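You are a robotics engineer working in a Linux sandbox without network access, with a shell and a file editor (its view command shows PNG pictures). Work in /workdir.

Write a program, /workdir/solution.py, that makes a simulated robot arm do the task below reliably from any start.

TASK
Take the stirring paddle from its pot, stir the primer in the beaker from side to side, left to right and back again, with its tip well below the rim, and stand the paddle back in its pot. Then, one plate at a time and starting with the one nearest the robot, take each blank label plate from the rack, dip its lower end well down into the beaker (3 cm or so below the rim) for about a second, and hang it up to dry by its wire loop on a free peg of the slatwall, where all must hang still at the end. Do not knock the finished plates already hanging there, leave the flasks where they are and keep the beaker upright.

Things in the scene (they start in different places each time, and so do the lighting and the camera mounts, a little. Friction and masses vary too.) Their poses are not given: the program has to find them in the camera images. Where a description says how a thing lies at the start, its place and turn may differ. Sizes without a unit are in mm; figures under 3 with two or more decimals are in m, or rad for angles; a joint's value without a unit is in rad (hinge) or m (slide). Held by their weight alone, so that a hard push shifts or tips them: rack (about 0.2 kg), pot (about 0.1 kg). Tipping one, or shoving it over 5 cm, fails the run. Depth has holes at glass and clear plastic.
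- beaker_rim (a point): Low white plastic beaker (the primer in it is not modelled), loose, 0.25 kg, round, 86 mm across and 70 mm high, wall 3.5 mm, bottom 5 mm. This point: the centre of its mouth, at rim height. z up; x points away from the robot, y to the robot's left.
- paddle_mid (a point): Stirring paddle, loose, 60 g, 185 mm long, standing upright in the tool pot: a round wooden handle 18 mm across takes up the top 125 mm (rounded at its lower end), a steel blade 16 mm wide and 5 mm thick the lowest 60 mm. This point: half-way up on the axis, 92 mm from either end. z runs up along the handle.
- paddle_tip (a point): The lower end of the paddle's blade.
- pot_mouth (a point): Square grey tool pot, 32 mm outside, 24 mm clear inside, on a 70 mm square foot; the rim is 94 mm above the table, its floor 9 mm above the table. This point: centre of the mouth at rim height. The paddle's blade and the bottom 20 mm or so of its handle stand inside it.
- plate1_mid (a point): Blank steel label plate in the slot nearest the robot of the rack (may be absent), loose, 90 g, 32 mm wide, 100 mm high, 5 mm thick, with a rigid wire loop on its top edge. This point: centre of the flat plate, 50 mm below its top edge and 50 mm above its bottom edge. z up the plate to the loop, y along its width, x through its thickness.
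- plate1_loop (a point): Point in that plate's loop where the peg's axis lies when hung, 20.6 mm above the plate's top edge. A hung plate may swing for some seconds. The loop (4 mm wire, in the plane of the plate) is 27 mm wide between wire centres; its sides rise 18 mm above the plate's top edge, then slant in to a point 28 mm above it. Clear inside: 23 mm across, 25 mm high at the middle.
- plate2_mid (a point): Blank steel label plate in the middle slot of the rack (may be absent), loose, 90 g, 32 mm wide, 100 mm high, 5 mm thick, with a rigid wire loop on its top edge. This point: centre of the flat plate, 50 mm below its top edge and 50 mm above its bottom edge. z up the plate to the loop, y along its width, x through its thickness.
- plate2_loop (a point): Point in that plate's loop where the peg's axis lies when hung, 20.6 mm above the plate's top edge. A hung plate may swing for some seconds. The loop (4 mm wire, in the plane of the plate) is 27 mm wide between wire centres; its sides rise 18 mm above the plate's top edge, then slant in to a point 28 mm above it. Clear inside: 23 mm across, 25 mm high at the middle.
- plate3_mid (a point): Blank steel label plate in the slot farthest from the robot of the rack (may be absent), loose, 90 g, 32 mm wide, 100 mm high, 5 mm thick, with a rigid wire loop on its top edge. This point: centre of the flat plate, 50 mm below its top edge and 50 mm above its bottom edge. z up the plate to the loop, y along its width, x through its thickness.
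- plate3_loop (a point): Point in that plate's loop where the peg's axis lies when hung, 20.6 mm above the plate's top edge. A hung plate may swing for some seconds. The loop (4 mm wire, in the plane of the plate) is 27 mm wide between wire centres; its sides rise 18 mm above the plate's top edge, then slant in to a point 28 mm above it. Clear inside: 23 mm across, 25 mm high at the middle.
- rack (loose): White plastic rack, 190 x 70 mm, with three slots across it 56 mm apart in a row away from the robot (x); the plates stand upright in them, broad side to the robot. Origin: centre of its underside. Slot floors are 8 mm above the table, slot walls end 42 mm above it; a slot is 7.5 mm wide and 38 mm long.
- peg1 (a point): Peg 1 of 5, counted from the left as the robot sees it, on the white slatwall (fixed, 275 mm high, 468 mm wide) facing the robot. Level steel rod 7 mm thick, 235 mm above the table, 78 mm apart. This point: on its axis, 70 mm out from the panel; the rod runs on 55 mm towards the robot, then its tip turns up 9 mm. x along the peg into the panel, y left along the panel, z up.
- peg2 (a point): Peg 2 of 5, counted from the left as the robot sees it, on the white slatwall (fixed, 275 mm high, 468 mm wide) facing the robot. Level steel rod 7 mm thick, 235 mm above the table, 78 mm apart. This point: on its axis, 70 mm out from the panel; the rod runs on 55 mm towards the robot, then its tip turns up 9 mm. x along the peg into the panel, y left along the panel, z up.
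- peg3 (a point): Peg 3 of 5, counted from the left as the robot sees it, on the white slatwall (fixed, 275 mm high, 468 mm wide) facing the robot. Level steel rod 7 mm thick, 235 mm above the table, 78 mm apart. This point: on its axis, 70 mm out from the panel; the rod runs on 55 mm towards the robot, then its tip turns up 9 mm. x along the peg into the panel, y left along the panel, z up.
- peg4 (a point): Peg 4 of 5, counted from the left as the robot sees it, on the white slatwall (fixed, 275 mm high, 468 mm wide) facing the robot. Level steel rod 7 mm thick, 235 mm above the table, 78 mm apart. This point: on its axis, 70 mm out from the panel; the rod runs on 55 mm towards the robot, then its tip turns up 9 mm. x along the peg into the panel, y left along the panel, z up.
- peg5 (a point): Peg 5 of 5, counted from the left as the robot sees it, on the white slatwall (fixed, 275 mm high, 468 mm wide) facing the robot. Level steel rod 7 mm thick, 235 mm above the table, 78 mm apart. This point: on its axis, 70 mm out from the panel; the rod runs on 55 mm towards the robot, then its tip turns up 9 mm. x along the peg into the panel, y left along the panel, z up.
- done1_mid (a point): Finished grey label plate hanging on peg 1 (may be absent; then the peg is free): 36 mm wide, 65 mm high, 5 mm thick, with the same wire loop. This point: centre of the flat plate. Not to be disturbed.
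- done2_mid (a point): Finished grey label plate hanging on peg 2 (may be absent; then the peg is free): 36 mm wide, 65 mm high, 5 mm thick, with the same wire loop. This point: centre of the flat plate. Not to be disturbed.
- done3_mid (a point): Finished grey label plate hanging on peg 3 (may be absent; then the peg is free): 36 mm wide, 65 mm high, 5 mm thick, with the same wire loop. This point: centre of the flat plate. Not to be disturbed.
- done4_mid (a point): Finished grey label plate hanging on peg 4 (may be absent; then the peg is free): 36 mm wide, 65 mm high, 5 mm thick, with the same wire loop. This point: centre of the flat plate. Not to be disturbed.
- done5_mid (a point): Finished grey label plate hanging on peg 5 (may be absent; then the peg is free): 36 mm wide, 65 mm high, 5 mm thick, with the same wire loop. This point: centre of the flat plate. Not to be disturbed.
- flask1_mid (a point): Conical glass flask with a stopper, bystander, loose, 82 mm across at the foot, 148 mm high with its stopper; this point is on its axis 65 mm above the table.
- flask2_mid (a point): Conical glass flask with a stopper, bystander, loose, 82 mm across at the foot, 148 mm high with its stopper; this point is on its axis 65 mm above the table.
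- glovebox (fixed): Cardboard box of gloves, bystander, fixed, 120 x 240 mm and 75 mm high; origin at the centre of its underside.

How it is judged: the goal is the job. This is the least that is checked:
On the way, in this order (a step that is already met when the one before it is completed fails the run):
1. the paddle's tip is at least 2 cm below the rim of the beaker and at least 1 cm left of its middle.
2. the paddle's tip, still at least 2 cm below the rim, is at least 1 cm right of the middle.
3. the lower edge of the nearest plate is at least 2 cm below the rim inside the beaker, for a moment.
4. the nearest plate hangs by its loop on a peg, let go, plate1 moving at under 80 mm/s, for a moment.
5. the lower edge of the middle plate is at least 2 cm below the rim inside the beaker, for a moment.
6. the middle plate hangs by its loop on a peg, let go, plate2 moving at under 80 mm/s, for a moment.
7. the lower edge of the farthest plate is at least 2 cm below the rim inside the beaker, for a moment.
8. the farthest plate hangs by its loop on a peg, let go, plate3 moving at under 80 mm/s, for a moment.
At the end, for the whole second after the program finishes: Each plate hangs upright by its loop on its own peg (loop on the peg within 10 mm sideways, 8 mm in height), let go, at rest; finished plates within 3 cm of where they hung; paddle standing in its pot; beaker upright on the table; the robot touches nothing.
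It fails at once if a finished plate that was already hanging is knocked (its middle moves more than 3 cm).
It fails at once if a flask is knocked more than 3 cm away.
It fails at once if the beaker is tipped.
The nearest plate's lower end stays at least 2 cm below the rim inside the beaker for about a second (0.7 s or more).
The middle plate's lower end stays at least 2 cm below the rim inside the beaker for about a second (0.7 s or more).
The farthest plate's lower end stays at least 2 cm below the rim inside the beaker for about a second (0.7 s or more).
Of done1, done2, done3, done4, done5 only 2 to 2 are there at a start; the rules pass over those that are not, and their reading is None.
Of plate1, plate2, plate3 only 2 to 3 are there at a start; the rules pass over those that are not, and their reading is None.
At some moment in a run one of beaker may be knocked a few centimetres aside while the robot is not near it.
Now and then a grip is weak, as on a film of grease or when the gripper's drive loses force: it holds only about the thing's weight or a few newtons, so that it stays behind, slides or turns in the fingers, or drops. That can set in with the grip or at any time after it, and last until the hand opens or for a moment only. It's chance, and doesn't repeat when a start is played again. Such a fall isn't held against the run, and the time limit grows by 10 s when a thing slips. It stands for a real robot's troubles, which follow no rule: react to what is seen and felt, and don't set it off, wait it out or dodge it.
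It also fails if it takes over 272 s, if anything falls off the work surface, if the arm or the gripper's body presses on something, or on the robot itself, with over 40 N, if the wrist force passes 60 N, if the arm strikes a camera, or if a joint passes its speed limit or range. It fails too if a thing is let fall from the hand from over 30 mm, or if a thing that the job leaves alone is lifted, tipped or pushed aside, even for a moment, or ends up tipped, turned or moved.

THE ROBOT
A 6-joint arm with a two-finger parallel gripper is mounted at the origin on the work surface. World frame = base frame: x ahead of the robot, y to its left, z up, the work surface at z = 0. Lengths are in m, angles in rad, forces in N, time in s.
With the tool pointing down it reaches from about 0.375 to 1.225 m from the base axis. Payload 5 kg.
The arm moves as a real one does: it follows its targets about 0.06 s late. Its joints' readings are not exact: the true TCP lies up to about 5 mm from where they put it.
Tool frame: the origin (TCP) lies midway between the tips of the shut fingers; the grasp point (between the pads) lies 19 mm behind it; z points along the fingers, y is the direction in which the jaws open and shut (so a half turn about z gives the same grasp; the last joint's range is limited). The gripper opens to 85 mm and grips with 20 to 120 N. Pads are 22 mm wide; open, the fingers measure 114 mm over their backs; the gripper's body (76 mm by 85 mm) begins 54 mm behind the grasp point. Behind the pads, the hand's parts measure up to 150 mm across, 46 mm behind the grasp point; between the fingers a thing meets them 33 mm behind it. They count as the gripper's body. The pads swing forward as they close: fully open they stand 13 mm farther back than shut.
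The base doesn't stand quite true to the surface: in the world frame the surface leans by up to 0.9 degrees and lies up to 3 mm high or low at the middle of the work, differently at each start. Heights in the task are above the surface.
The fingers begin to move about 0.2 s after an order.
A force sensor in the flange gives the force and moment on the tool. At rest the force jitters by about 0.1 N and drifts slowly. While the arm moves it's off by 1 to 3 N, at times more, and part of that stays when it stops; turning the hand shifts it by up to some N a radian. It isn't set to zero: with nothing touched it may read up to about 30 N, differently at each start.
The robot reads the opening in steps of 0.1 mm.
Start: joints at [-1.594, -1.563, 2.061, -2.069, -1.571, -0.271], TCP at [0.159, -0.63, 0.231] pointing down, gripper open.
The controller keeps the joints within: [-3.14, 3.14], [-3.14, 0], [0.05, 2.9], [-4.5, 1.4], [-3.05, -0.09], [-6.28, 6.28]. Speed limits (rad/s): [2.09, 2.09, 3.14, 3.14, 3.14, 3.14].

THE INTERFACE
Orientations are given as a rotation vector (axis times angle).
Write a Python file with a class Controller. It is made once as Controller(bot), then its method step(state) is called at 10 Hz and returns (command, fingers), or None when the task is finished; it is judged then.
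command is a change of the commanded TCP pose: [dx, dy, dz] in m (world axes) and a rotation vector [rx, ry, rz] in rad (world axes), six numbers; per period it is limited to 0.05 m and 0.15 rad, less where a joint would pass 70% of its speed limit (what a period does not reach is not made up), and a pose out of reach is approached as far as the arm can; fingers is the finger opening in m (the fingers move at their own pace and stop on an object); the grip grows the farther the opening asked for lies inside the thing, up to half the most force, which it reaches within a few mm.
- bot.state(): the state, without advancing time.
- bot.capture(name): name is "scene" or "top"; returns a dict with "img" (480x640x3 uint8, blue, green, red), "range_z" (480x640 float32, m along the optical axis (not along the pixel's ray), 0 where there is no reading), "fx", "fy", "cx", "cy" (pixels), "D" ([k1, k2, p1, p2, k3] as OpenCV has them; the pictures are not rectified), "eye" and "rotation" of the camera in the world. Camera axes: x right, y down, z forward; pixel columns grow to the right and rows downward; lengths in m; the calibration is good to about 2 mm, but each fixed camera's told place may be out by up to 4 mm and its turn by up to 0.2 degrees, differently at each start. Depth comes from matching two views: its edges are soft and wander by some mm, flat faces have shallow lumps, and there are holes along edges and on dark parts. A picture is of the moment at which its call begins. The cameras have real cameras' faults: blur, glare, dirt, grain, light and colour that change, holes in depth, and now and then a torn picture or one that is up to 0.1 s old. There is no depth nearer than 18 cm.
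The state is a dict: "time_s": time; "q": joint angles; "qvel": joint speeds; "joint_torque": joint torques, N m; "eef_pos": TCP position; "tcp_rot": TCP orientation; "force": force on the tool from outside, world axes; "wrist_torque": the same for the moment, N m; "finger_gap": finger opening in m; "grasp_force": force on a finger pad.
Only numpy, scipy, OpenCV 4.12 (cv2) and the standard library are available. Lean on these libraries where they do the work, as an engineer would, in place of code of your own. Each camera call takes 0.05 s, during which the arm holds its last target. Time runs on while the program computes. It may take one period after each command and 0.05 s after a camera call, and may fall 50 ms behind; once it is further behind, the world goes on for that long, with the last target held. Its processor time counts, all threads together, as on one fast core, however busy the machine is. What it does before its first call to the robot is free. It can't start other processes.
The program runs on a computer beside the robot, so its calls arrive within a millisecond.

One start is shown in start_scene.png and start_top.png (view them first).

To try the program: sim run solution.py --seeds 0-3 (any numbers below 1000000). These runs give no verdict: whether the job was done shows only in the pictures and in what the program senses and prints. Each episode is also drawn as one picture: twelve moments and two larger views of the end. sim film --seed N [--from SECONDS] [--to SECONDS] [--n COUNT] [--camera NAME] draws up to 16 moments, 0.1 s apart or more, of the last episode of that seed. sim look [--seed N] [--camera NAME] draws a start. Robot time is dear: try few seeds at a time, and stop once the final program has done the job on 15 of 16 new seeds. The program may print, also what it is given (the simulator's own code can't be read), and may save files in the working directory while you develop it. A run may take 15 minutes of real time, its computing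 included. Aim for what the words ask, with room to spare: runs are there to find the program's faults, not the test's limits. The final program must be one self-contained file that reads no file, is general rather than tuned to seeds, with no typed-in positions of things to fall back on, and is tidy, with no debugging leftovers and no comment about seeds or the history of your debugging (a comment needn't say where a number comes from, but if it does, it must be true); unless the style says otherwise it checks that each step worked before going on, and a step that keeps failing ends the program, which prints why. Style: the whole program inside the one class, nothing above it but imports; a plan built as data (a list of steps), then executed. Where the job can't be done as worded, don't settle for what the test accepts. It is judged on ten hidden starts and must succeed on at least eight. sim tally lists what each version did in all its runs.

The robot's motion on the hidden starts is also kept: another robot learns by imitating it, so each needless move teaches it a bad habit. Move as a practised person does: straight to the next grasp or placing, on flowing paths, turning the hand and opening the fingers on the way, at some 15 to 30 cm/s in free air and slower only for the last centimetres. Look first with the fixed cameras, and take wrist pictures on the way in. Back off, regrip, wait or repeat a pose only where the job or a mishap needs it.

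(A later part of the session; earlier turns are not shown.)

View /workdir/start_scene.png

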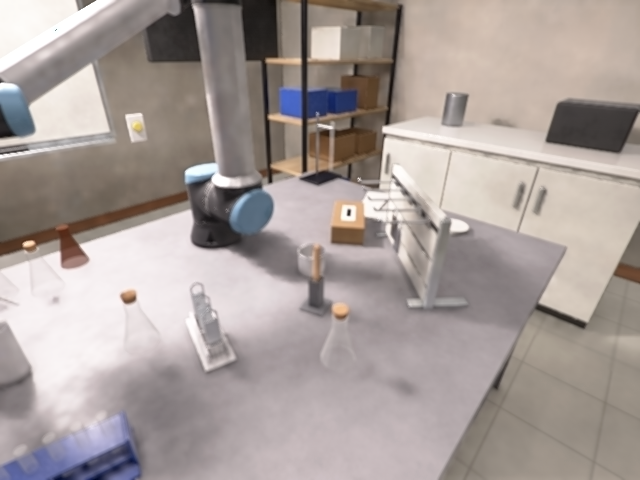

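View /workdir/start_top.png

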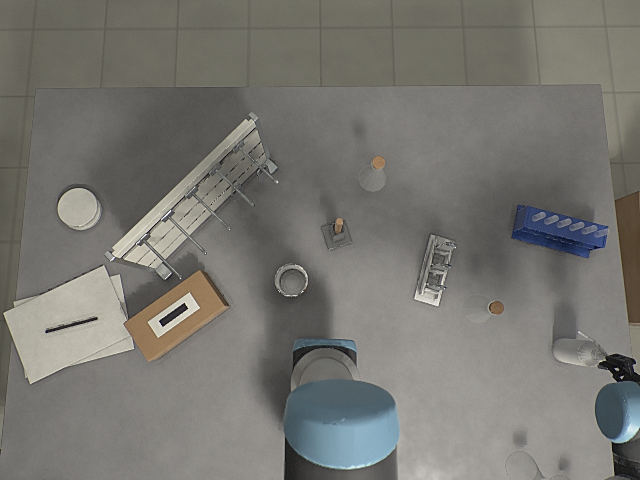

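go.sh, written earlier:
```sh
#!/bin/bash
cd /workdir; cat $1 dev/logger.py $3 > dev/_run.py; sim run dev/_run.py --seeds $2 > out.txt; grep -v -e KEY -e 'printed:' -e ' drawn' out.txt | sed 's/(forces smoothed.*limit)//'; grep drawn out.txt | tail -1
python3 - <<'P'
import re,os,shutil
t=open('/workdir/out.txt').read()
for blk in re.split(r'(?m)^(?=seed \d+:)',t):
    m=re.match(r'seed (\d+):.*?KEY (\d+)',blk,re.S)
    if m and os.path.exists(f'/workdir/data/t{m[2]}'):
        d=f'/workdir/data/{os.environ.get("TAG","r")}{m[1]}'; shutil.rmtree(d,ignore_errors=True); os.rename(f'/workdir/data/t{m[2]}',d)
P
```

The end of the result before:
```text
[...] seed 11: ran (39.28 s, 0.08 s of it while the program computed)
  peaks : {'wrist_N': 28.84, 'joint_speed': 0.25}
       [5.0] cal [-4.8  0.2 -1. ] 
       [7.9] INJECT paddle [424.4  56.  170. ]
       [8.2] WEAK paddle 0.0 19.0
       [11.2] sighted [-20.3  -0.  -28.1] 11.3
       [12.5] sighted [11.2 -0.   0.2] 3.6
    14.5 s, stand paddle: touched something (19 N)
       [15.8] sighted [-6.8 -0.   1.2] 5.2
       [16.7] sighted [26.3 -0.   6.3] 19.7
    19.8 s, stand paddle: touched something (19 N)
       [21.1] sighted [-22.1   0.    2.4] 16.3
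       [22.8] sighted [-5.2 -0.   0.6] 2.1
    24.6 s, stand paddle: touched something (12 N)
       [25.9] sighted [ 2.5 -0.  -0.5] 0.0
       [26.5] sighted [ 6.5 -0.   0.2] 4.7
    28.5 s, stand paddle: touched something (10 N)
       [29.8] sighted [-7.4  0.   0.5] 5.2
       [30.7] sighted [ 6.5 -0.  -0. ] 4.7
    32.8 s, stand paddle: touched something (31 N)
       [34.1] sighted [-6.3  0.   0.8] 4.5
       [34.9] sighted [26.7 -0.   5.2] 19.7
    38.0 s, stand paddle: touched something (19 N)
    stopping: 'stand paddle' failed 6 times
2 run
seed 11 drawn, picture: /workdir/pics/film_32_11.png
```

```bash
cd /workdir; python3 dev/t8.py i10; cat > dev/t11.py <<'E'
from t8 import *
ims=[]
for d in sys.argv[1:]:
    L,N=rec.read(d); b=PB(d); c=Controller(b); list(c.survey(None))
    for tag,i,t,a in N:
        if tag!='sight': continue
        b.set(i,3); c.pose,c.paddle.grip=a; c.held=None; c.state=b.st; list(c.sight_paddle()); v=c.look('scene',3)
        u,vv,_=c.project(v,c.apply(c.pose@a[1],(0,0,.08))); x0,y0=int(u)-35,int(vv)-50
        im=cv2.resize(np.clip(v['img'][y0:y0+100,x0:x0+70],0,255).astype('u1'),(280,400),interpolation=cv2.INTER_CUBIC)
        px=lambda P:((np.c_[c.project(v,P)[:2]]-(x0,y0)+.5)*4).astype('i4')
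        for g,col in((a[1],(255,0,0)),(c.paddle.grip,(0,0,255))):
            for p in px(c.apply(c.pose@g,[(0,0,0),(0,0,.06),(0,0,.09),(0,0,.12)])): cv2.circle(im,tuple(map(int,p)),2,col,-1)
        w=cv2.resize(np.clip(c.woodiness(v)[y0:y0+100,x0:x0+70]*600+50,0,255).astype('u1'),(280,400),interpolation=cv2.INTER_CUBIC)
        ims.append(np.vstack([im,np.dstack([w]*3)]))
ims=ims[:14]; ims+=[ims[0]*0]*(-len(ims)%7)
cv2.imwrite('/workdir/pics/A.png',np.vstack([np.hstack(ims[k:k+7]) for k in range(0,len(ims),7)]))
E
python3 dev/t11.py i11
```

View /workdir/pics/film_32_10.png

View /workdir/pics/F0.png

View /workdir/pics/A.png

```text
i10 plate 3.1 [646, 399, 74, 60, 46] [np.float64(-0.96), np.float64(-1.71), np.float64(-2.11), np.float64(-0.84), np.float64(-0.74)] (array([ 0.478, -0.124,  0.003]), array([-0.037,  0.999, -0.   ]), np.float64(0.0))
```

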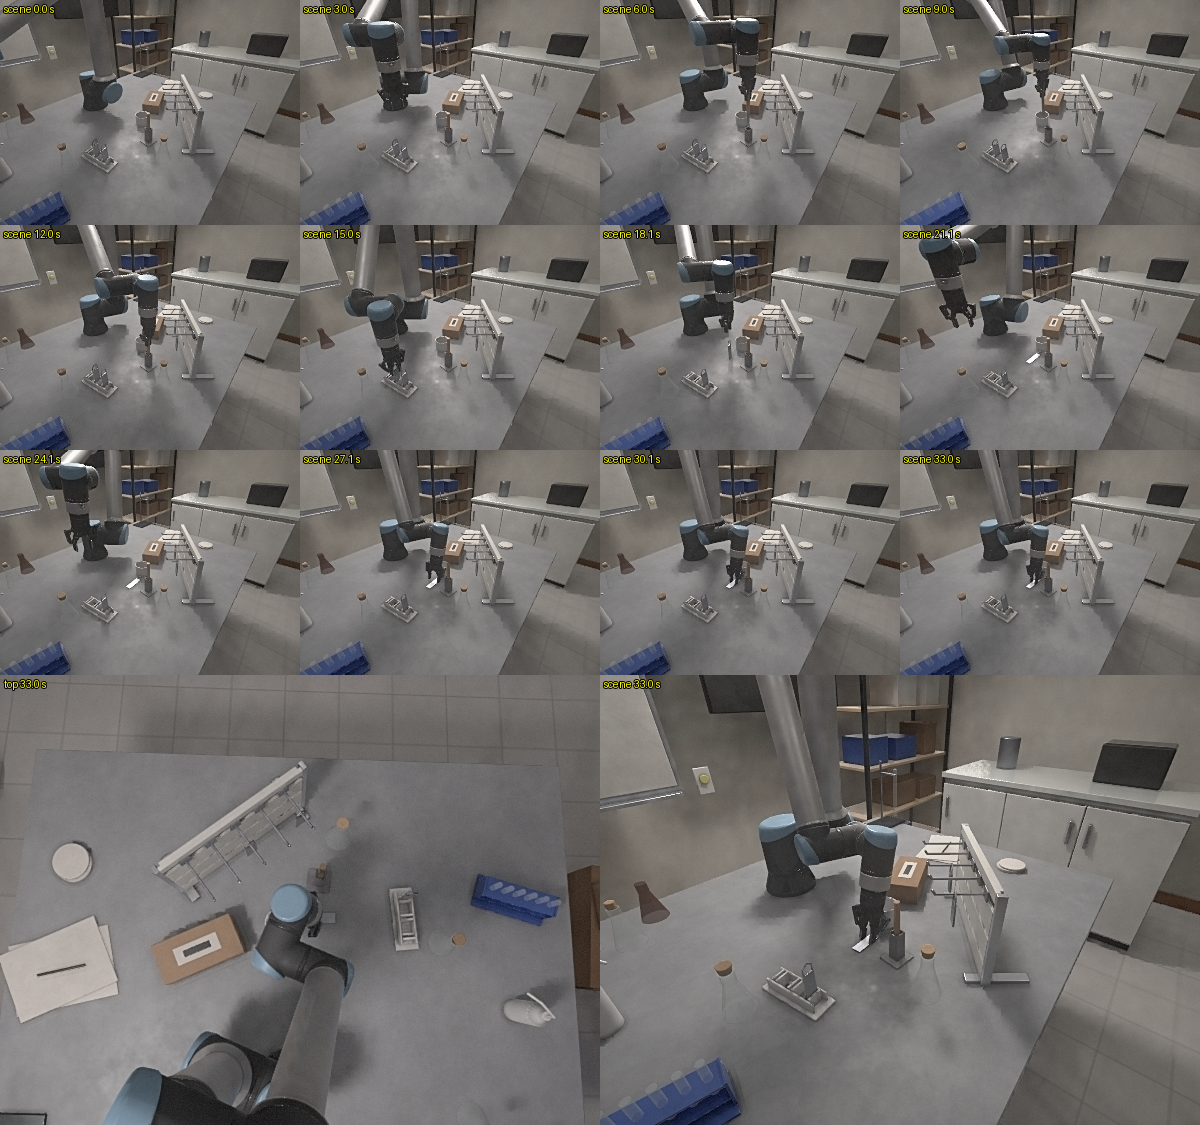

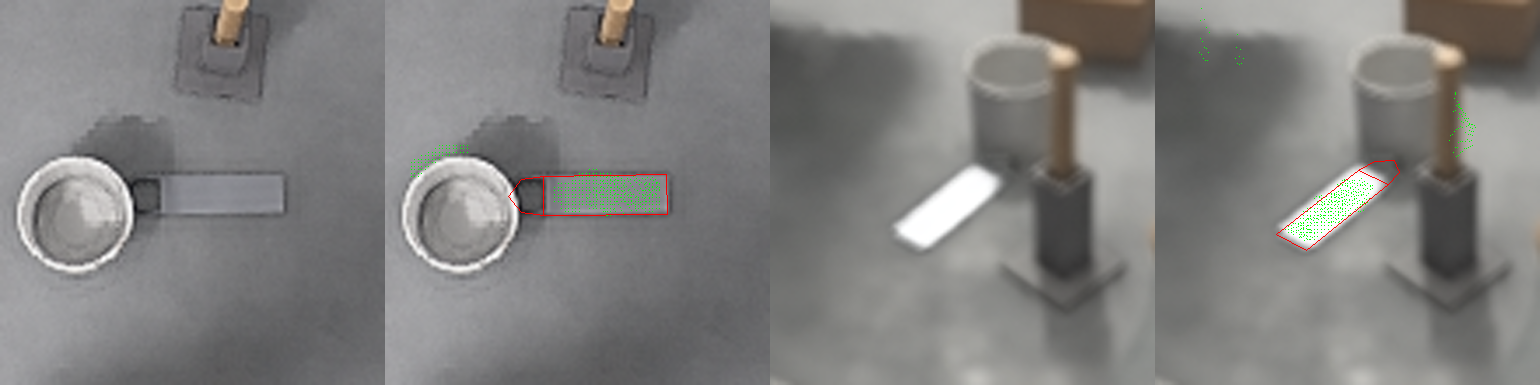

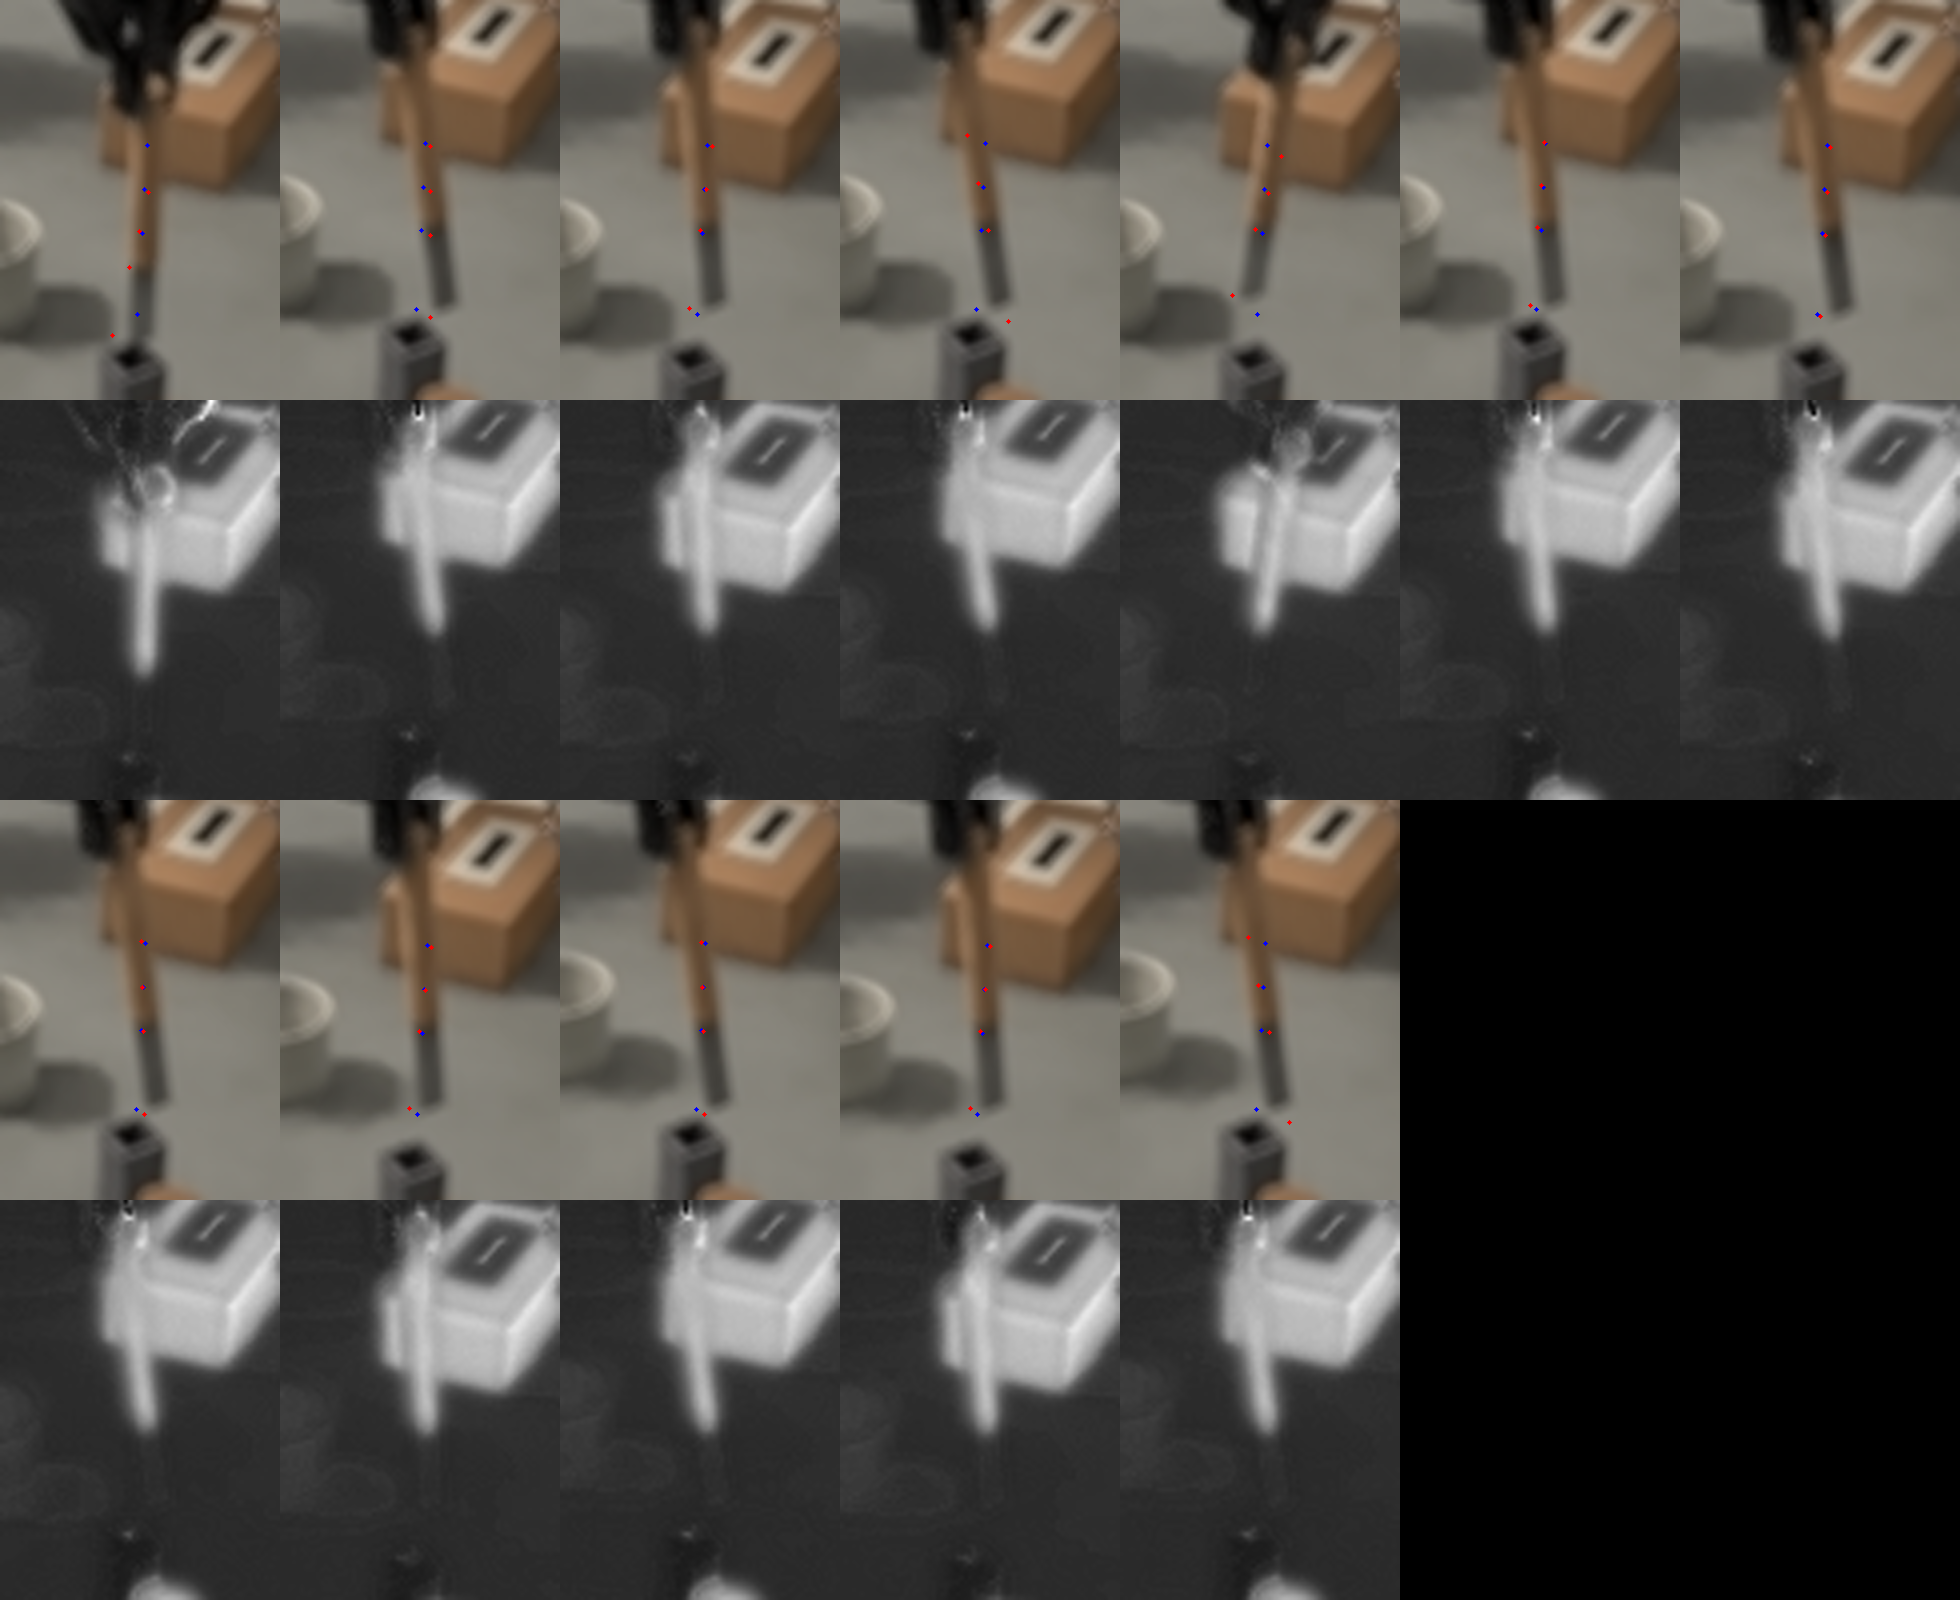

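```bash
cd /workdir; cat > /tmp/e.py <<'E'
import sys; sys.path.insert(0,'/workdir/dev')
from ed import *
meth('sight_paddle','''
    def sight_paddle(self):
        """Measure with the scene camera how the paddle sits in the fingers: it can slide and turn between the pads."""
        yield from self.wait(2)
        scene = self.look("scene", 3)
        believed = self.pose @ self.paddle.grip
        pivot = believed @ self.frame(0, 0, 0.15)
        pivot[:3, :3] = np.c_[np.cross(self.pose[:3, 1], pivot[:3, 2]), self.pose[:3, 1], pivot[:3, 2]]
        sight = pivot[:3, 3] - scene["pose"][:3, 3]
        side = np.cross(pivot[:3, 2], sight) / np.linalg.norm(np.cross(pivot[:3, 2], sight))
        near = np.abs(scene["depth"] - self.project(scene, self.apply(believed, (0, 0, 0.07)))[2]) < 0.08
        wood = self.woodiness(scene)
        layers = [cv2.GaussianBlur(layer, (0, 0), 1.2) for layer in (self.shade(scene), 2 * wood, np.float32(0.3) * near)]
        axis = self.grid([0], [0], np.linspace(-0.145, -0.03, 40))

        def pose_of(params):
            return pivot @ self.frame(params[0], 0) @ self.pitch(params[1])

        def misfit(params):
            # The paddle is a stripe that differs in the same way from what lies on both its sides.
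            u, v, _ = self.project(scene, self.apply(pose_of(params), axis) + np.multiply.outer([-0.013, 0, 0.013], side)[:, None])
            left, middle, right = np.stack([ndimage.map_coordinates(layer, [v, u], order=1) for layer in layers], 1)
            return -np.sum(np.maximum(np.abs(middle - (left + right) / 2) - np.abs(left - right) / 4, 0))

        seen = pose_of(optimize.brute(misfit, (slice(-0.016, 0.017, 0.002), slice(-0.4, 0.41, 0.02))))
        stations = np.arange(-0.15, -0.04, 0.001)
        u, v, _ = self.project(scene, self.apply(seen, self.grid([0], [0], stations)))
        steps = ndimage.gaussian_filter1d(ndimage.map_coordinates(wood, [v, u], order=1), 4, order=1)
        seen = seen @ self.frame(0, 0, stations[np.argmax(steps)] - 0.061)
        self.paddle.grip = np.linalg.inv(self.pose) @ seen @ self.frame(0, 0, 0.15) @ np.linalg.inv(pivot) @ believed
''')
meth('fit_handle','')
meth('side_on','')
rep("""        sideways = plane[:3, 3] - self.fit_handle(scene, plane, (-0.035, 0.04), (0.014, 0, 0))[:3, 3]
""","""        sides = np.vstack([self.outline([(x, -0.035, 0), (x, 0.04, 0)], False) for x in (-0.009, 0.009)])
        sideways = (plane - self.fit_edges(scene, self.woodiness(scene), sides, plane, (0.014, 0, 0)))[:3, 3]
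""")
rep("""        points = self.slab(views, 0.025, 0.075)[:, :2]
        if near is not None:
            points = points[np.linalg.norm(points - near[:2, 3], axis=1) < 0.16]
""","""        points = self.slab(views, 0.025, 0.075)
        if near is not None:
            points = points[np.linalg.norm(points[:, :2] - near[:2, 3], axis=1) < 0.15]
            points = points[self.distances(points, self.solids(["beaker"])).min(1) > 0.008]
        points = points[:, :2]
""")
rep("        self.align_scene(scene)\n","")
rep("""taken pegs in sight")
""","""taken pegs in sight")
        self.align_scene(scene)
""")
rep("""        \"\"\"pose: where it rests (None in the air or when lost); grip: its pose in the hand; unsure: grip in doubt.\"\"\"
        return SimpleNamespace(name=name, kind=kind, width=width, pose=pose, grip=None, unsure=False,
                               fallen=False, peg=None)""",'''        return SimpleNamespace(name=name, kind=kind, width=width,
                               pose=pose,       # where it rests; None while carried or lost
                               grip=None,       # its pose in the hand
                               peg=None,        # y of the peg chosen for it
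                               fallen=False,    # it no longer stands as it was put
                               unsure=False,    # it may stick out of the fingers more or less than believed
                               askew=False)     # it may have turned in the fingers''')
meth('take','''
    def take(self, thing):
        if self.held is thing:
            return
        yield from self.grasp(thing)
        if thing.grip[2, 2] > -0.65:
            # Held too far crosswise to be stood up: there was no room to come in low.
            yield from self.lay_down(thing)
            yield from self.grasp(thing)
''')
rep("    def enter_beaker(",'''    def grasp(self, thing):
        gap = thing.width + (0.03 if thing.fallen else 0.024)
        grasp, on_table = self.choose_grasp(thing, gap)
        way_in = [grasp @ self.frame(0, 0, -0.06), self.raised(grasp, 0.006) if on_table else grasp]
        aimed = self.offset.any() or grasp[2, 2] > -0.99
        for leg, left in self.travel(grasp[:3, 2], [(way_in, 0.06 if thing.fallen else self.NEAR)], thing, gap):
            if leg == "route":
                self.opening = gap
            if leg == "in" and not aimed:
                # The hand is going straight down, so a late picture spoils only the height.
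                aimed, offset = True, self.hand_offset(self.look("top"))
                self.offset = self.offset if offset is None else offset * (1, 1, 0)
            if left == 1 and not on_table:
                self.opening = thing.width - 0.008
            yield
        if on_table:
            yield from self.probe(0.016)
            swing = self.pad_retreat(gap) - self.pad_retreat(thing.width)
            yield from self.move(self.raised(self.pose @ self.frame(0, 0, -swing), 0.0003), self.SLOW)
        yield from self.close_on(thing)
        top = self.look("top")
        self.calibrate(top)
        self.track_beaker([top, self.look("scene")])
        thing.grip = self.between_jaws(np.linalg.inv(self.pose) @ thing.pose)
        thing.unsure = thing.askew = thing.fallen
        self.way_out = self.lift_out(thing)

    def lay_down(self, thing):
        """Lay the held thing flat where there is room for a better grasp."""
        place = self.choose_bed(thing)
        hand = place @ np.linalg.inv(thing.grip)
        for _ in self.travel(-self.UP, [([self.raised(hand, 0.04), self.raised(hand, 0.018)], 0.07)]):
            yield
        yield from self.probe(0.03)
        yield from self.let_go(place)
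        thing.fallen = True

    def enter_beaker(''')
meth('enter_beaker','''
    def enter_beaker(self, thing, depth, left=0.0):
        """Carry the held thing over the beaker and lower its end into it, `left` of the middle."""
        towards = [self.pose] + ([self.wall @ self.DOWN] if thing.kind == "plate" else [])
        low, high = self.BEAKER_RIM - depth, self.BEAKER_RIM + (0.05 if thing.unsure else 0.028)
        place = self.choose_upright(thing, self.beaker, (low, high), towards, left)

        def end_at(z, y=0.0):
            return self.shifted(place, (0, y, z)) @ np.linalg.inv(thing.grip)

        way_in = [end_at(high), end_at(high - 0.01)] if thing.unsure else [end_at(high), end_at(low + 0.01), end_at(low, left)]
        looked = False
        for leg, _ in self.travel(-self.UP, [(way_in, 0.12)]):
            if leg == "in" and not looked:
                looked = True
                if self.track_beaker([self.look("scene")]):
                    raise self.Mishap("the beaker has moved")
            if leg == "in" and thing.unsure:
                break
            yield
        if thing.unsure:
            if thing is self.paddle and thing.fallen:
                yield from self.sight_paddle()
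                yield from self.move(end_at(self.BEAKER_RIM + 0.015), 0.1)
            if (self.pose @ thing.grip)[2, 3] > 0.048:
                yield from self.move(end_at(0.045), 0.08)
            yield from self.renew_grip(thing)
            yield from self.move(end_at(low, left), 0.1)
        self.way_out = end_at(self.BEAKER_RIM + 0.015)
''')
meth('stir','''
    def stir(self, paddle):
        yield from self.take(paddle)
        yield from self.enter_beaker(paddle, self.STIR_DEPTH, self.STIR_STROKE)
        left, right = self.pose, self.shifted(self.pose, (0, -2 * self.STIR_STROKE, 0))
        for _ in self.follow([("stir", [left, right], 0.12), ("stir", [right, left], 0.12)]):
            yield
        if paddle.unsure:
            yield from self.renew_grip(paddle)
''')
rep("""        yield from self.wait(4)

""","""        yield from self.wait(4)
        if plate.unsure:
            yield from self.renew_grip(plate)

""")
rep("""        thing.unsure = thing.kind == "paddle"
""","""        thing.unsure, thing.askew = False, True
        self.way_out = self.raised(self.pose, self.BEAKER_RIM + 0.015 - self.BEAKER_FLOOR)
""")
rep("careful = paddle.unsure","careful = paddle.unsure or paddle.askew")
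rep("if thing is self.paddle and thing.unsure:","if thing is self.paddle and (thing.unsure or thing.askew):")
rep("""            paddle.unsure = True
            raise""","""            paddle.askew = True
            raise""")
meth('choose_grasp','''
    def grasp_pose(self, pose, height, tilt, gap):
        """Grasp across the y of a thing at `pose`, tilted from its length; and whether the fingertips meet the table."""
        grasp = pose @ self.frame(0, 0, height) @ self.pitch(tilt) @ self.DOWN @ self.frame(0, 0, 0.019)
        corner = self.apply(grasp, (-np.copysign(0.011, grasp[2, 0]) * (abs(grasp[2, 0]) > 0.1), 0, 0))
        lowest = corner[2] - gap / 2 * abs(grasp[2, 1])
        if lowest > 0.006:
            return grasp, False
        # Bring the pads' lowest corner down beside the point to be gripped.
        beside = self.apply(pose, (0, 0, height))
        return self.shifted(grasp, (*(beside - corner)[:2], -lowest)), True

    def approach(self, grasp):
        return [grasp, grasp @ self.frame(0, 0, -0.03), grasp @ self.frame(0, 0, -0.06), self.raised(grasp, 0.05)]

    def choose_grasp(self, thing, gap):
        """Grasp across the thing's width near its upper end, as nearly along its length as there is room for."""
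        if thing.kind == "plate":
            rolls, heights = (0, 180), (0.097, 0.085, 0.065, 0.045, 0.025)
        else:
            rolls, heights = range(0, 360, 15), (0.162, 0.145, 0.12, 0.09)
        solids = self.solids([thing])
        options = []
        for roll, tilt, height in product(np.radians(rolls), np.radians(range(-120, 121, 15)),
                                          heights if thing.fallen else heights[:1]):
            grasp, on_table = self.grasp_pose(thing.pose @ self.frame(0, 0, 0, roll), height, tilt, gap)
            crosswise, low = abs(tilt) > 0.8, height < heights[2]
            if (grasp[2, 2] > -0.6 or (on_table and abs(grasp[2, 1]) > 0.15) or (low and not crosswise)
                    or (height == heights[0] and (on_table or abs(tilt) > 0.6) and thing.fallen)):
                continue
            cost = 0.3 * self.angle(grasp, self.rack @ self.DOWN) + (
                3 + 1 + grasp[2, 2] + 10 * abs(height - heights[3]) if crosswise else 1.5 * abs(tilt) + 15 * (heights[0] - height))
            options.append((cost, lambda grasp=grasp: self.clearances(self.approach(grasp), gap, solids), (grasp, on_table)))
        return self.cheapest(options, f"to grasp the {thing.name}")

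    def choose_bed(self, thing):
        """A free place at which to lay the held thing flat so that the hand can come in low from its upper end."""
        solids = self.solids([thing])
        height = 0.085 if thing.kind == "plate" else 0.145
        options = []
        for x, y, turn, side in product(np.arange(0.42, 0.75, 0.04), np.arange(-0.44, 0.3, 0.04),
                                        np.radians(range(0, 360, 30)), (0, np.pi)):
            if np.linalg.norm(self.pose[:2, 3] - (x, y)) > 0.3:
                continue
            lying = self.frame(x, y, 0.003 if thing.kind == "plate" else 0.009, turn) @ self.pitch(np.pi / 2) @ self.frame(0, 0, -0.06)
            place = lying @ self.frame(0, 0, 0, side)
            hand = self.raised(place @ np.linalg.inv(thing.grip), 0.02)
            if hand[2, 2] > -0.6:
                continue

            def clearances(lying=lying, hand=hand):
                grasp = self.grasp_pose(lying, height, -np.pi / 4, 0)[0]
                return np.hstack([self.clearances(self.approach(grasp), thing.width + 0.03, solids).min(0),
                                  self.clearances([hand, self.raised(hand, 0.04)], thing.width + 0.02, solids, thing).min(0)])[None]

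            options.append((3 * np.linalg.norm((hand - self.pose)[:3, 3]) + 0.3 * self.angle(hand, self.pose), clearances, place))
        return self.cheapest(options, f"to lay the {thing.name} down")
''')
rep("""        start = self.pose if self.way_out is None else self.way_out
""","""        start = self.pose if self.way_out is None else self.way_out
""")
E
python3 /tmp/e.py; python3 dev/t11.py i11; python3 dev/off.py | sed 's/.*pot/pot/' | cut -c1-80 | head -4
```

View /workdir/pics/A.png

```text
pot [0.701 0.58 ] bk [array([2.187, 0.393]), array([0.387, 0.294])] [ 0.245 -0.6
pot [ 0.052 -0.245] bk [array([ 3.077, -2.507]), array([ 4.698, -3.625])] [ 0.24
pot [2.473 0.949] bk [array([1.034, 0.981]), array([-0.382, -0.376])] [ 0.239 -0
pot [-0.258  0.496] bk [array([1.077, 0.263]), array([1.773, 1.047])] [ 0.239 -0
```

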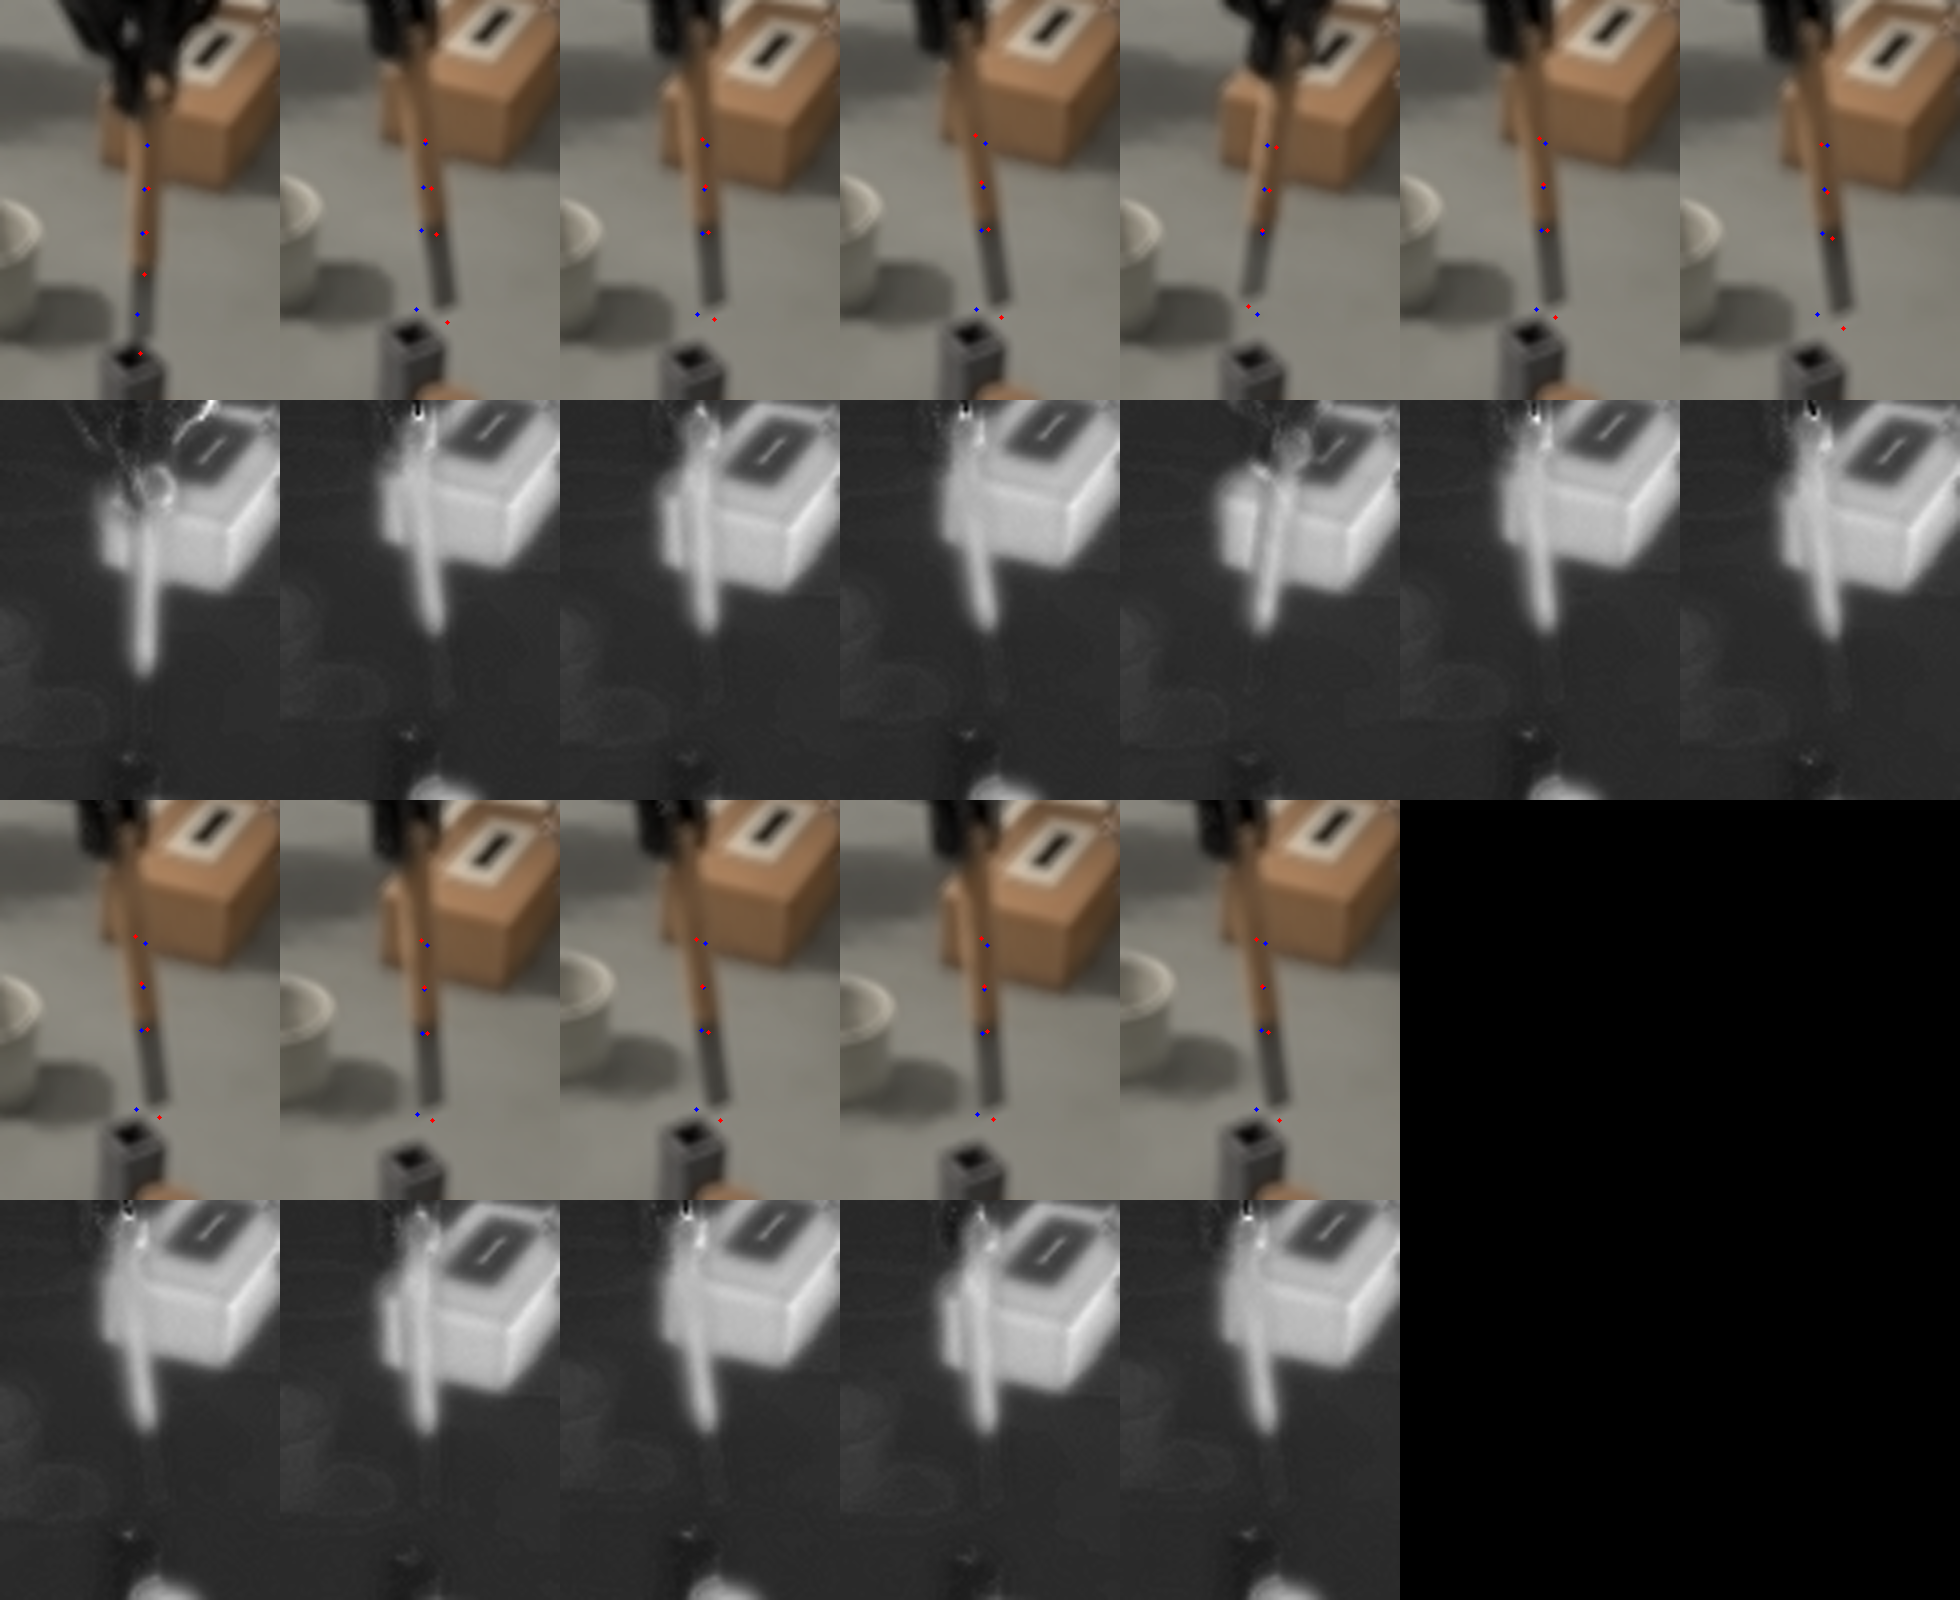

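```bash
cd /workdir; sed -i 's/stations\[np.argmax(steps)\] - 0.061/stations[np.argmax(steps)] - 0.053/' solution.py; sed -i "s/self.p('cal',self.offset\*1000,'' if o is not self.offset else 'REJECTED')/o is self.offset and self.p('cal REJECTED')/" dev/x_dbg.py
(cat dev/x_dbg.py; echo "SALT=0;WHICH=[0,1];WHEN=(1,4.5)"; cat dev/x_inj.py) | sed 's/self.held.width+.001/self.held.width+.004/; s/self._drop=3/self._drop=4/' > /tmp/x.py; TAG=i dev/go.sh solution.py 10-15 /tmp/x.py
```

```text
seed 10: ran (43.02 s, 5.02 s of it while the program computed)
  peaks : {'wrist_N': 5.93, 'joint_speed': 0.3}
       [12.0] let go paddle None [0.  0.  0.5] F [-0.6  0.5  7. ]
       [12.4] is_at paddle 0.88
       [17.0] INJECT plate 2 [452.2   9.  207. ]
       [17.3] WEAK plate 2 0.0 36.0
       [17.3] beaker 1 [4.8 5.4] False
    17.8 s, dip plate 2: the plate 2 has slipped out
       [21.0] beaker 2 [5.4 2.8] False
       [21.0] found plate [227.4  67.2 130.8] [ 6.2  4.7 99.7]
       [21.0] grasp plate 2 tilt 33.9 in obj [-9.5  0.  80.5] phi 30.0 False
    27.0 s, dip plate 2: the fingers did not close on it
       [30.0] found plate [223.2 111.3 128. ] [ 4.4  5.7 99.7]
       [30.0] grasp plate 2 tilt 30.1 in obj [ 9.5  0.  80.5] phi 30.0 False
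    35.9 s, dip plate 2: the fingers did not close on it
       [38.7] found plate [436.9  12.    7.4] [30.  64.4 70.4]
    38.7 s, dip plate 2: no room to grasp the plate 2
    41.4 s, dip plate 2: no room to grasp the plate 2
    41.7 s, dip plate 2: no room to grasp the plate 2
    stopping: 'dip plate 2' failed 6 times
seed 11: ran (29.82 s, 0.23 s of it while the program computed)
  peaks : {'wrist_N': 23.52, 'joint_speed': 0.25}
       [8.0] INJECT paddle [425.1  55.9 169.7]
       [8.3] WEAK paddle 0.0 21.9
       [9.1] renewed [  0.   -0.  -24.5]
       [11.4] sighted [11.3  0.   7. ] 0.1
       [12.2] sighted [0.4 0.  0. ] 0.3
    13.3 s, stand paddle: touched something (23 N)
       [14.5] sighted [-0.4 -0.   0. ] 0.4
       [15.2] sighted [ 0.5 -0.   0. ] 0.4
    16.4 s, stand paddle: touched something (22 N)
       [17.6] sighted [0.2 0.  1. ] 0.0
       [18.4] sighted [-0.9  0.   0. ] 0.4
    19.4 s, stand paddle: touched something (10 N)
       [20.6] sighted [ 0.6 -0.   0. ] 0.2
       [21.4] sighted [-0.3  0.  -1. ] 0.1
    22.4 s, stand paddle: touched something (18 N)
       [23.6] sighted [0.6 0.  1. ] 0.1
       [24.4] sighted [0. 0. 0.] 0.4
    25.4 s, stand paddle: touched something (14 N)
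       [26.6] sighted [-0.5  0.   0. ] 0.8
       [27.4] sighted [ 0.4  0.  -1. ] 0.6
    28.5 s, stand paddle: touched something (23 N)
    stopping: 'stand paddle' failed 6 times
seed 12: ran (33.31 s, 0.21 s of it while the program computed)
  peaks : {'wrist_N': 26.3, 'joint_speed': 0.21}
       [8.0] INJECT paddle [464.7  15.9 165.6]
       [8.3] WEAK paddle 0.1 21.9
       [8.9] renewed [  0.    0.  -24.2]
       [11.2] sighted [-9.4  0.  -3.9] 2.4
       [11.9] sighted [-1.  0.  0.] 0.5
    13.6 s, stand paddle: touched something (17 N)
       [14.9] sighted [-0.8  0.   0. ] 0.5
       [15.6] sighted [1.9 0.  2. ] 0.4
    17.2 s, stand paddle: touched something (14 N)
       [18.5] sighted [-0.6 -0.  -1.9] 1.5
       [19.2] sighted [-0.8  0.   0. ] 1.2
    20.9 s, stand paddle: touched something (16 N)
       [22.2] sighted [0.3 0.  0. ] 1.0
       [22.9] sighted [ 2.2 -0.   0. ] 0.9
    24.6 s, stand paddle: touched something (19 N)
       [25.9] sighted [-0.8 -0.   0. ] 0.5
       [26.7] sighted [-1. -0.  0.] 0.5
    28.3 s, stand paddle: touched something (18 N)
       [29.6] sighted [-0.8  0.   0. ] 0.5
       [30.4] sighted [1.9 0.  1. ] 0.0
    32.0 s, stand paddle: touched something (26 N)
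    stopping: 'stand paddle' failed 6 times
seed 13: ran (27.42 s, 0.12 s of it while the program computed)
  peaks : {'wrist_N': 32.84, 'joint_speed': 0.28}
    10.7 s, stand paddle: touched something (36 N)
       [12.1] sighted [0.7 0.  7. ] 0.1
       [13.0] sighted [-0.1 -0.   0. ] 0.2
    14.0 s, stand paddle: touched something (21 N)
       [15.2] sighted [ 0.2 -0.   0. ] 0.0
       [16.0] sighted [-0.5 -0.   0. ] 0.2
    17.0 s, stand paddle: touched something (27 N)
       [18.2] sighted [ 0.3  0.  -1. ] 0.2
       [18.9] sighted [-0.1  0.   1. ] 0.1
    19.9 s, stand paddle: touched something (21 N)
       [21.1] sighted [ 0.2 -0.   0. ] 0.0
       [21.9] sighted [-1.2  0.   0. ] 0.7
    23.0 s, stand paddle: touched something (20 N)
       [24.2] sighted [ 1.4 -0.   0. ] 0.9
       [25.0] sighted [-1.1  0.  -1. ] 0.6
    26.1 s, stand paddle: touched something (12 N)
    stopping: 'stand paddle' failed 6 times
seed 14: ran (90.03 s, 3.27 s of it while the program computed)
  peaks : {'wrist_N': 47.44, 'joint_speed': 0.35}
       [11.9] let go paddle None [0.  0.  0.3] F [-0.9  0.8  4.6]
       [12.3] is_at paddle 0.87
       [19.2] INJECT plate 1 [441.7 -22.5 194.4]
       [19.5] WEAK plate 1 0.0 36.0
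    19.5 s, hang plate 1: the plate may have shifted in the fingers
    19.9 s, hang plate 1: the plate 1 has slipped out
       [23.4] beaker 2 [ 12.9 -43.9] True
       [23.4] found plate [484.9   9.4   2.5] [94.  34.1  0. ]
       [23.4] grasp plate 1 tilt 0.0 in obj [ 2.5 -0.  45. ] phi 90.0 True
       [35.5] let go plate 1 0.078 [-1.9  0.   0. ] F [-26.8  -0.8  -5. ]
       [35.9] grasp plate 1 tilt 45.0 in obj [-4.8  0.  77.2] phi 45.0 True
    40.9 s, hang plate 1: the fingers did not close on it
       [44.5] found plate [542.4 -16.9   2.5] [ 86.6 -50.1  -0. ]
       [44.5] grasp plate 1 tilt 45.0 in obj [ 5.3  0.  77.2] phi 45.0 True
       [52.2] cal REJECTED
       [59.9] renewed [0.  0.  3.7]
       [63.5] let go plate 1 -0.156 [-0.   0.   0.9] F [-0.2 -2.   4.3]
       [63.9] is_at plate 1 0.74
       [73.6] let go plate 2 0.078 [-0.   0.   0.9] F [0.3 1.6 6.8]
       [74.0] is_at plate 2 0.72
       [84.3] let go plate 3 -0.078 [ 0. -0.  3.] F [-1.6  7.8 14.5]
       [84.7] is_at plate 3 0.83
    job done
seed 15: ran (86.85 s, 0.8 s of it while the program computed)
  peaks : {'wrist_N': 32.8, 'joint_speed': 0.4}
       [5.7] INJECT paddle [516.4 -99.9 277.4]
       [6.0] WEAK paddle 0.0 21.9
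    6.4 s, stir paddle: the paddle has slipped out
       [9.4] is_at paddle -0.94
       [9.4] found paddle [ 511.5 -105.3    9. ] [-8.  99.7  0.1]
       [9.4] grasp paddle tilt 0.0 in obj [ 9.  0. 90.] phi 90.0 True
       [20.7] let go paddle None [-1.9  0.   0. ] F [-36.7   4.5   6.6]
       [21.1] grasp paddle tilt 45.0 in obj [  1.2   0.  137.2] phi 45.0 True
       [25.5] cal REJECTED
       [25.7] WEAK paddle 11.1 17.4
    25.7 s, stir paddle: the grip has gone weak
       [30.6] sighted [-0.3  0.  -2. ] 0.5
       [34.0] renewed [ 0.  -0.   5.1]
       [37.7] sighted [-1.2  0.  -2. ] 0.1
       [38.4] sighted [ 0.1 -0.   0. ] 0.2
       [42.1] let go paddle None [ 0.  -0.   2.8] F [-1.4  0.1 14.9]
       [42.5] is_at paddle 0.75
       [46.0] beaker 2 [-70.6 -11.2] True
       [46.2] WEAK plate 1 3.6 31.9
    46.2 s, dip plate 1: the grip has gone weak
       [54.8] let go plate 1 -0.156 [ 0.  -0.   1.8] F [-0.6  1.5 11.2]
       [55.2] is_at plate 1 0.73
       [66.0] let go plate 2 -0.078 [ 0.  -0.  -0.3] F [-0.2 -1.2  3.9]
       [66.3] is_at plate 2 0.60
       [72.3] WEAK plate 3 24.1 31.3
       [76.8] renewed [ 0.   0.  -1.8]
       [81.1] let go plate 3 0.156 [ 0.  -0.  -0.3] F [-0.3  2.3  4.6]
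       [81.5] is_at plate 3 0.50
    job done
6 run
seed 15 drawn, picture: /workdir/pics/film_38_15.png
```

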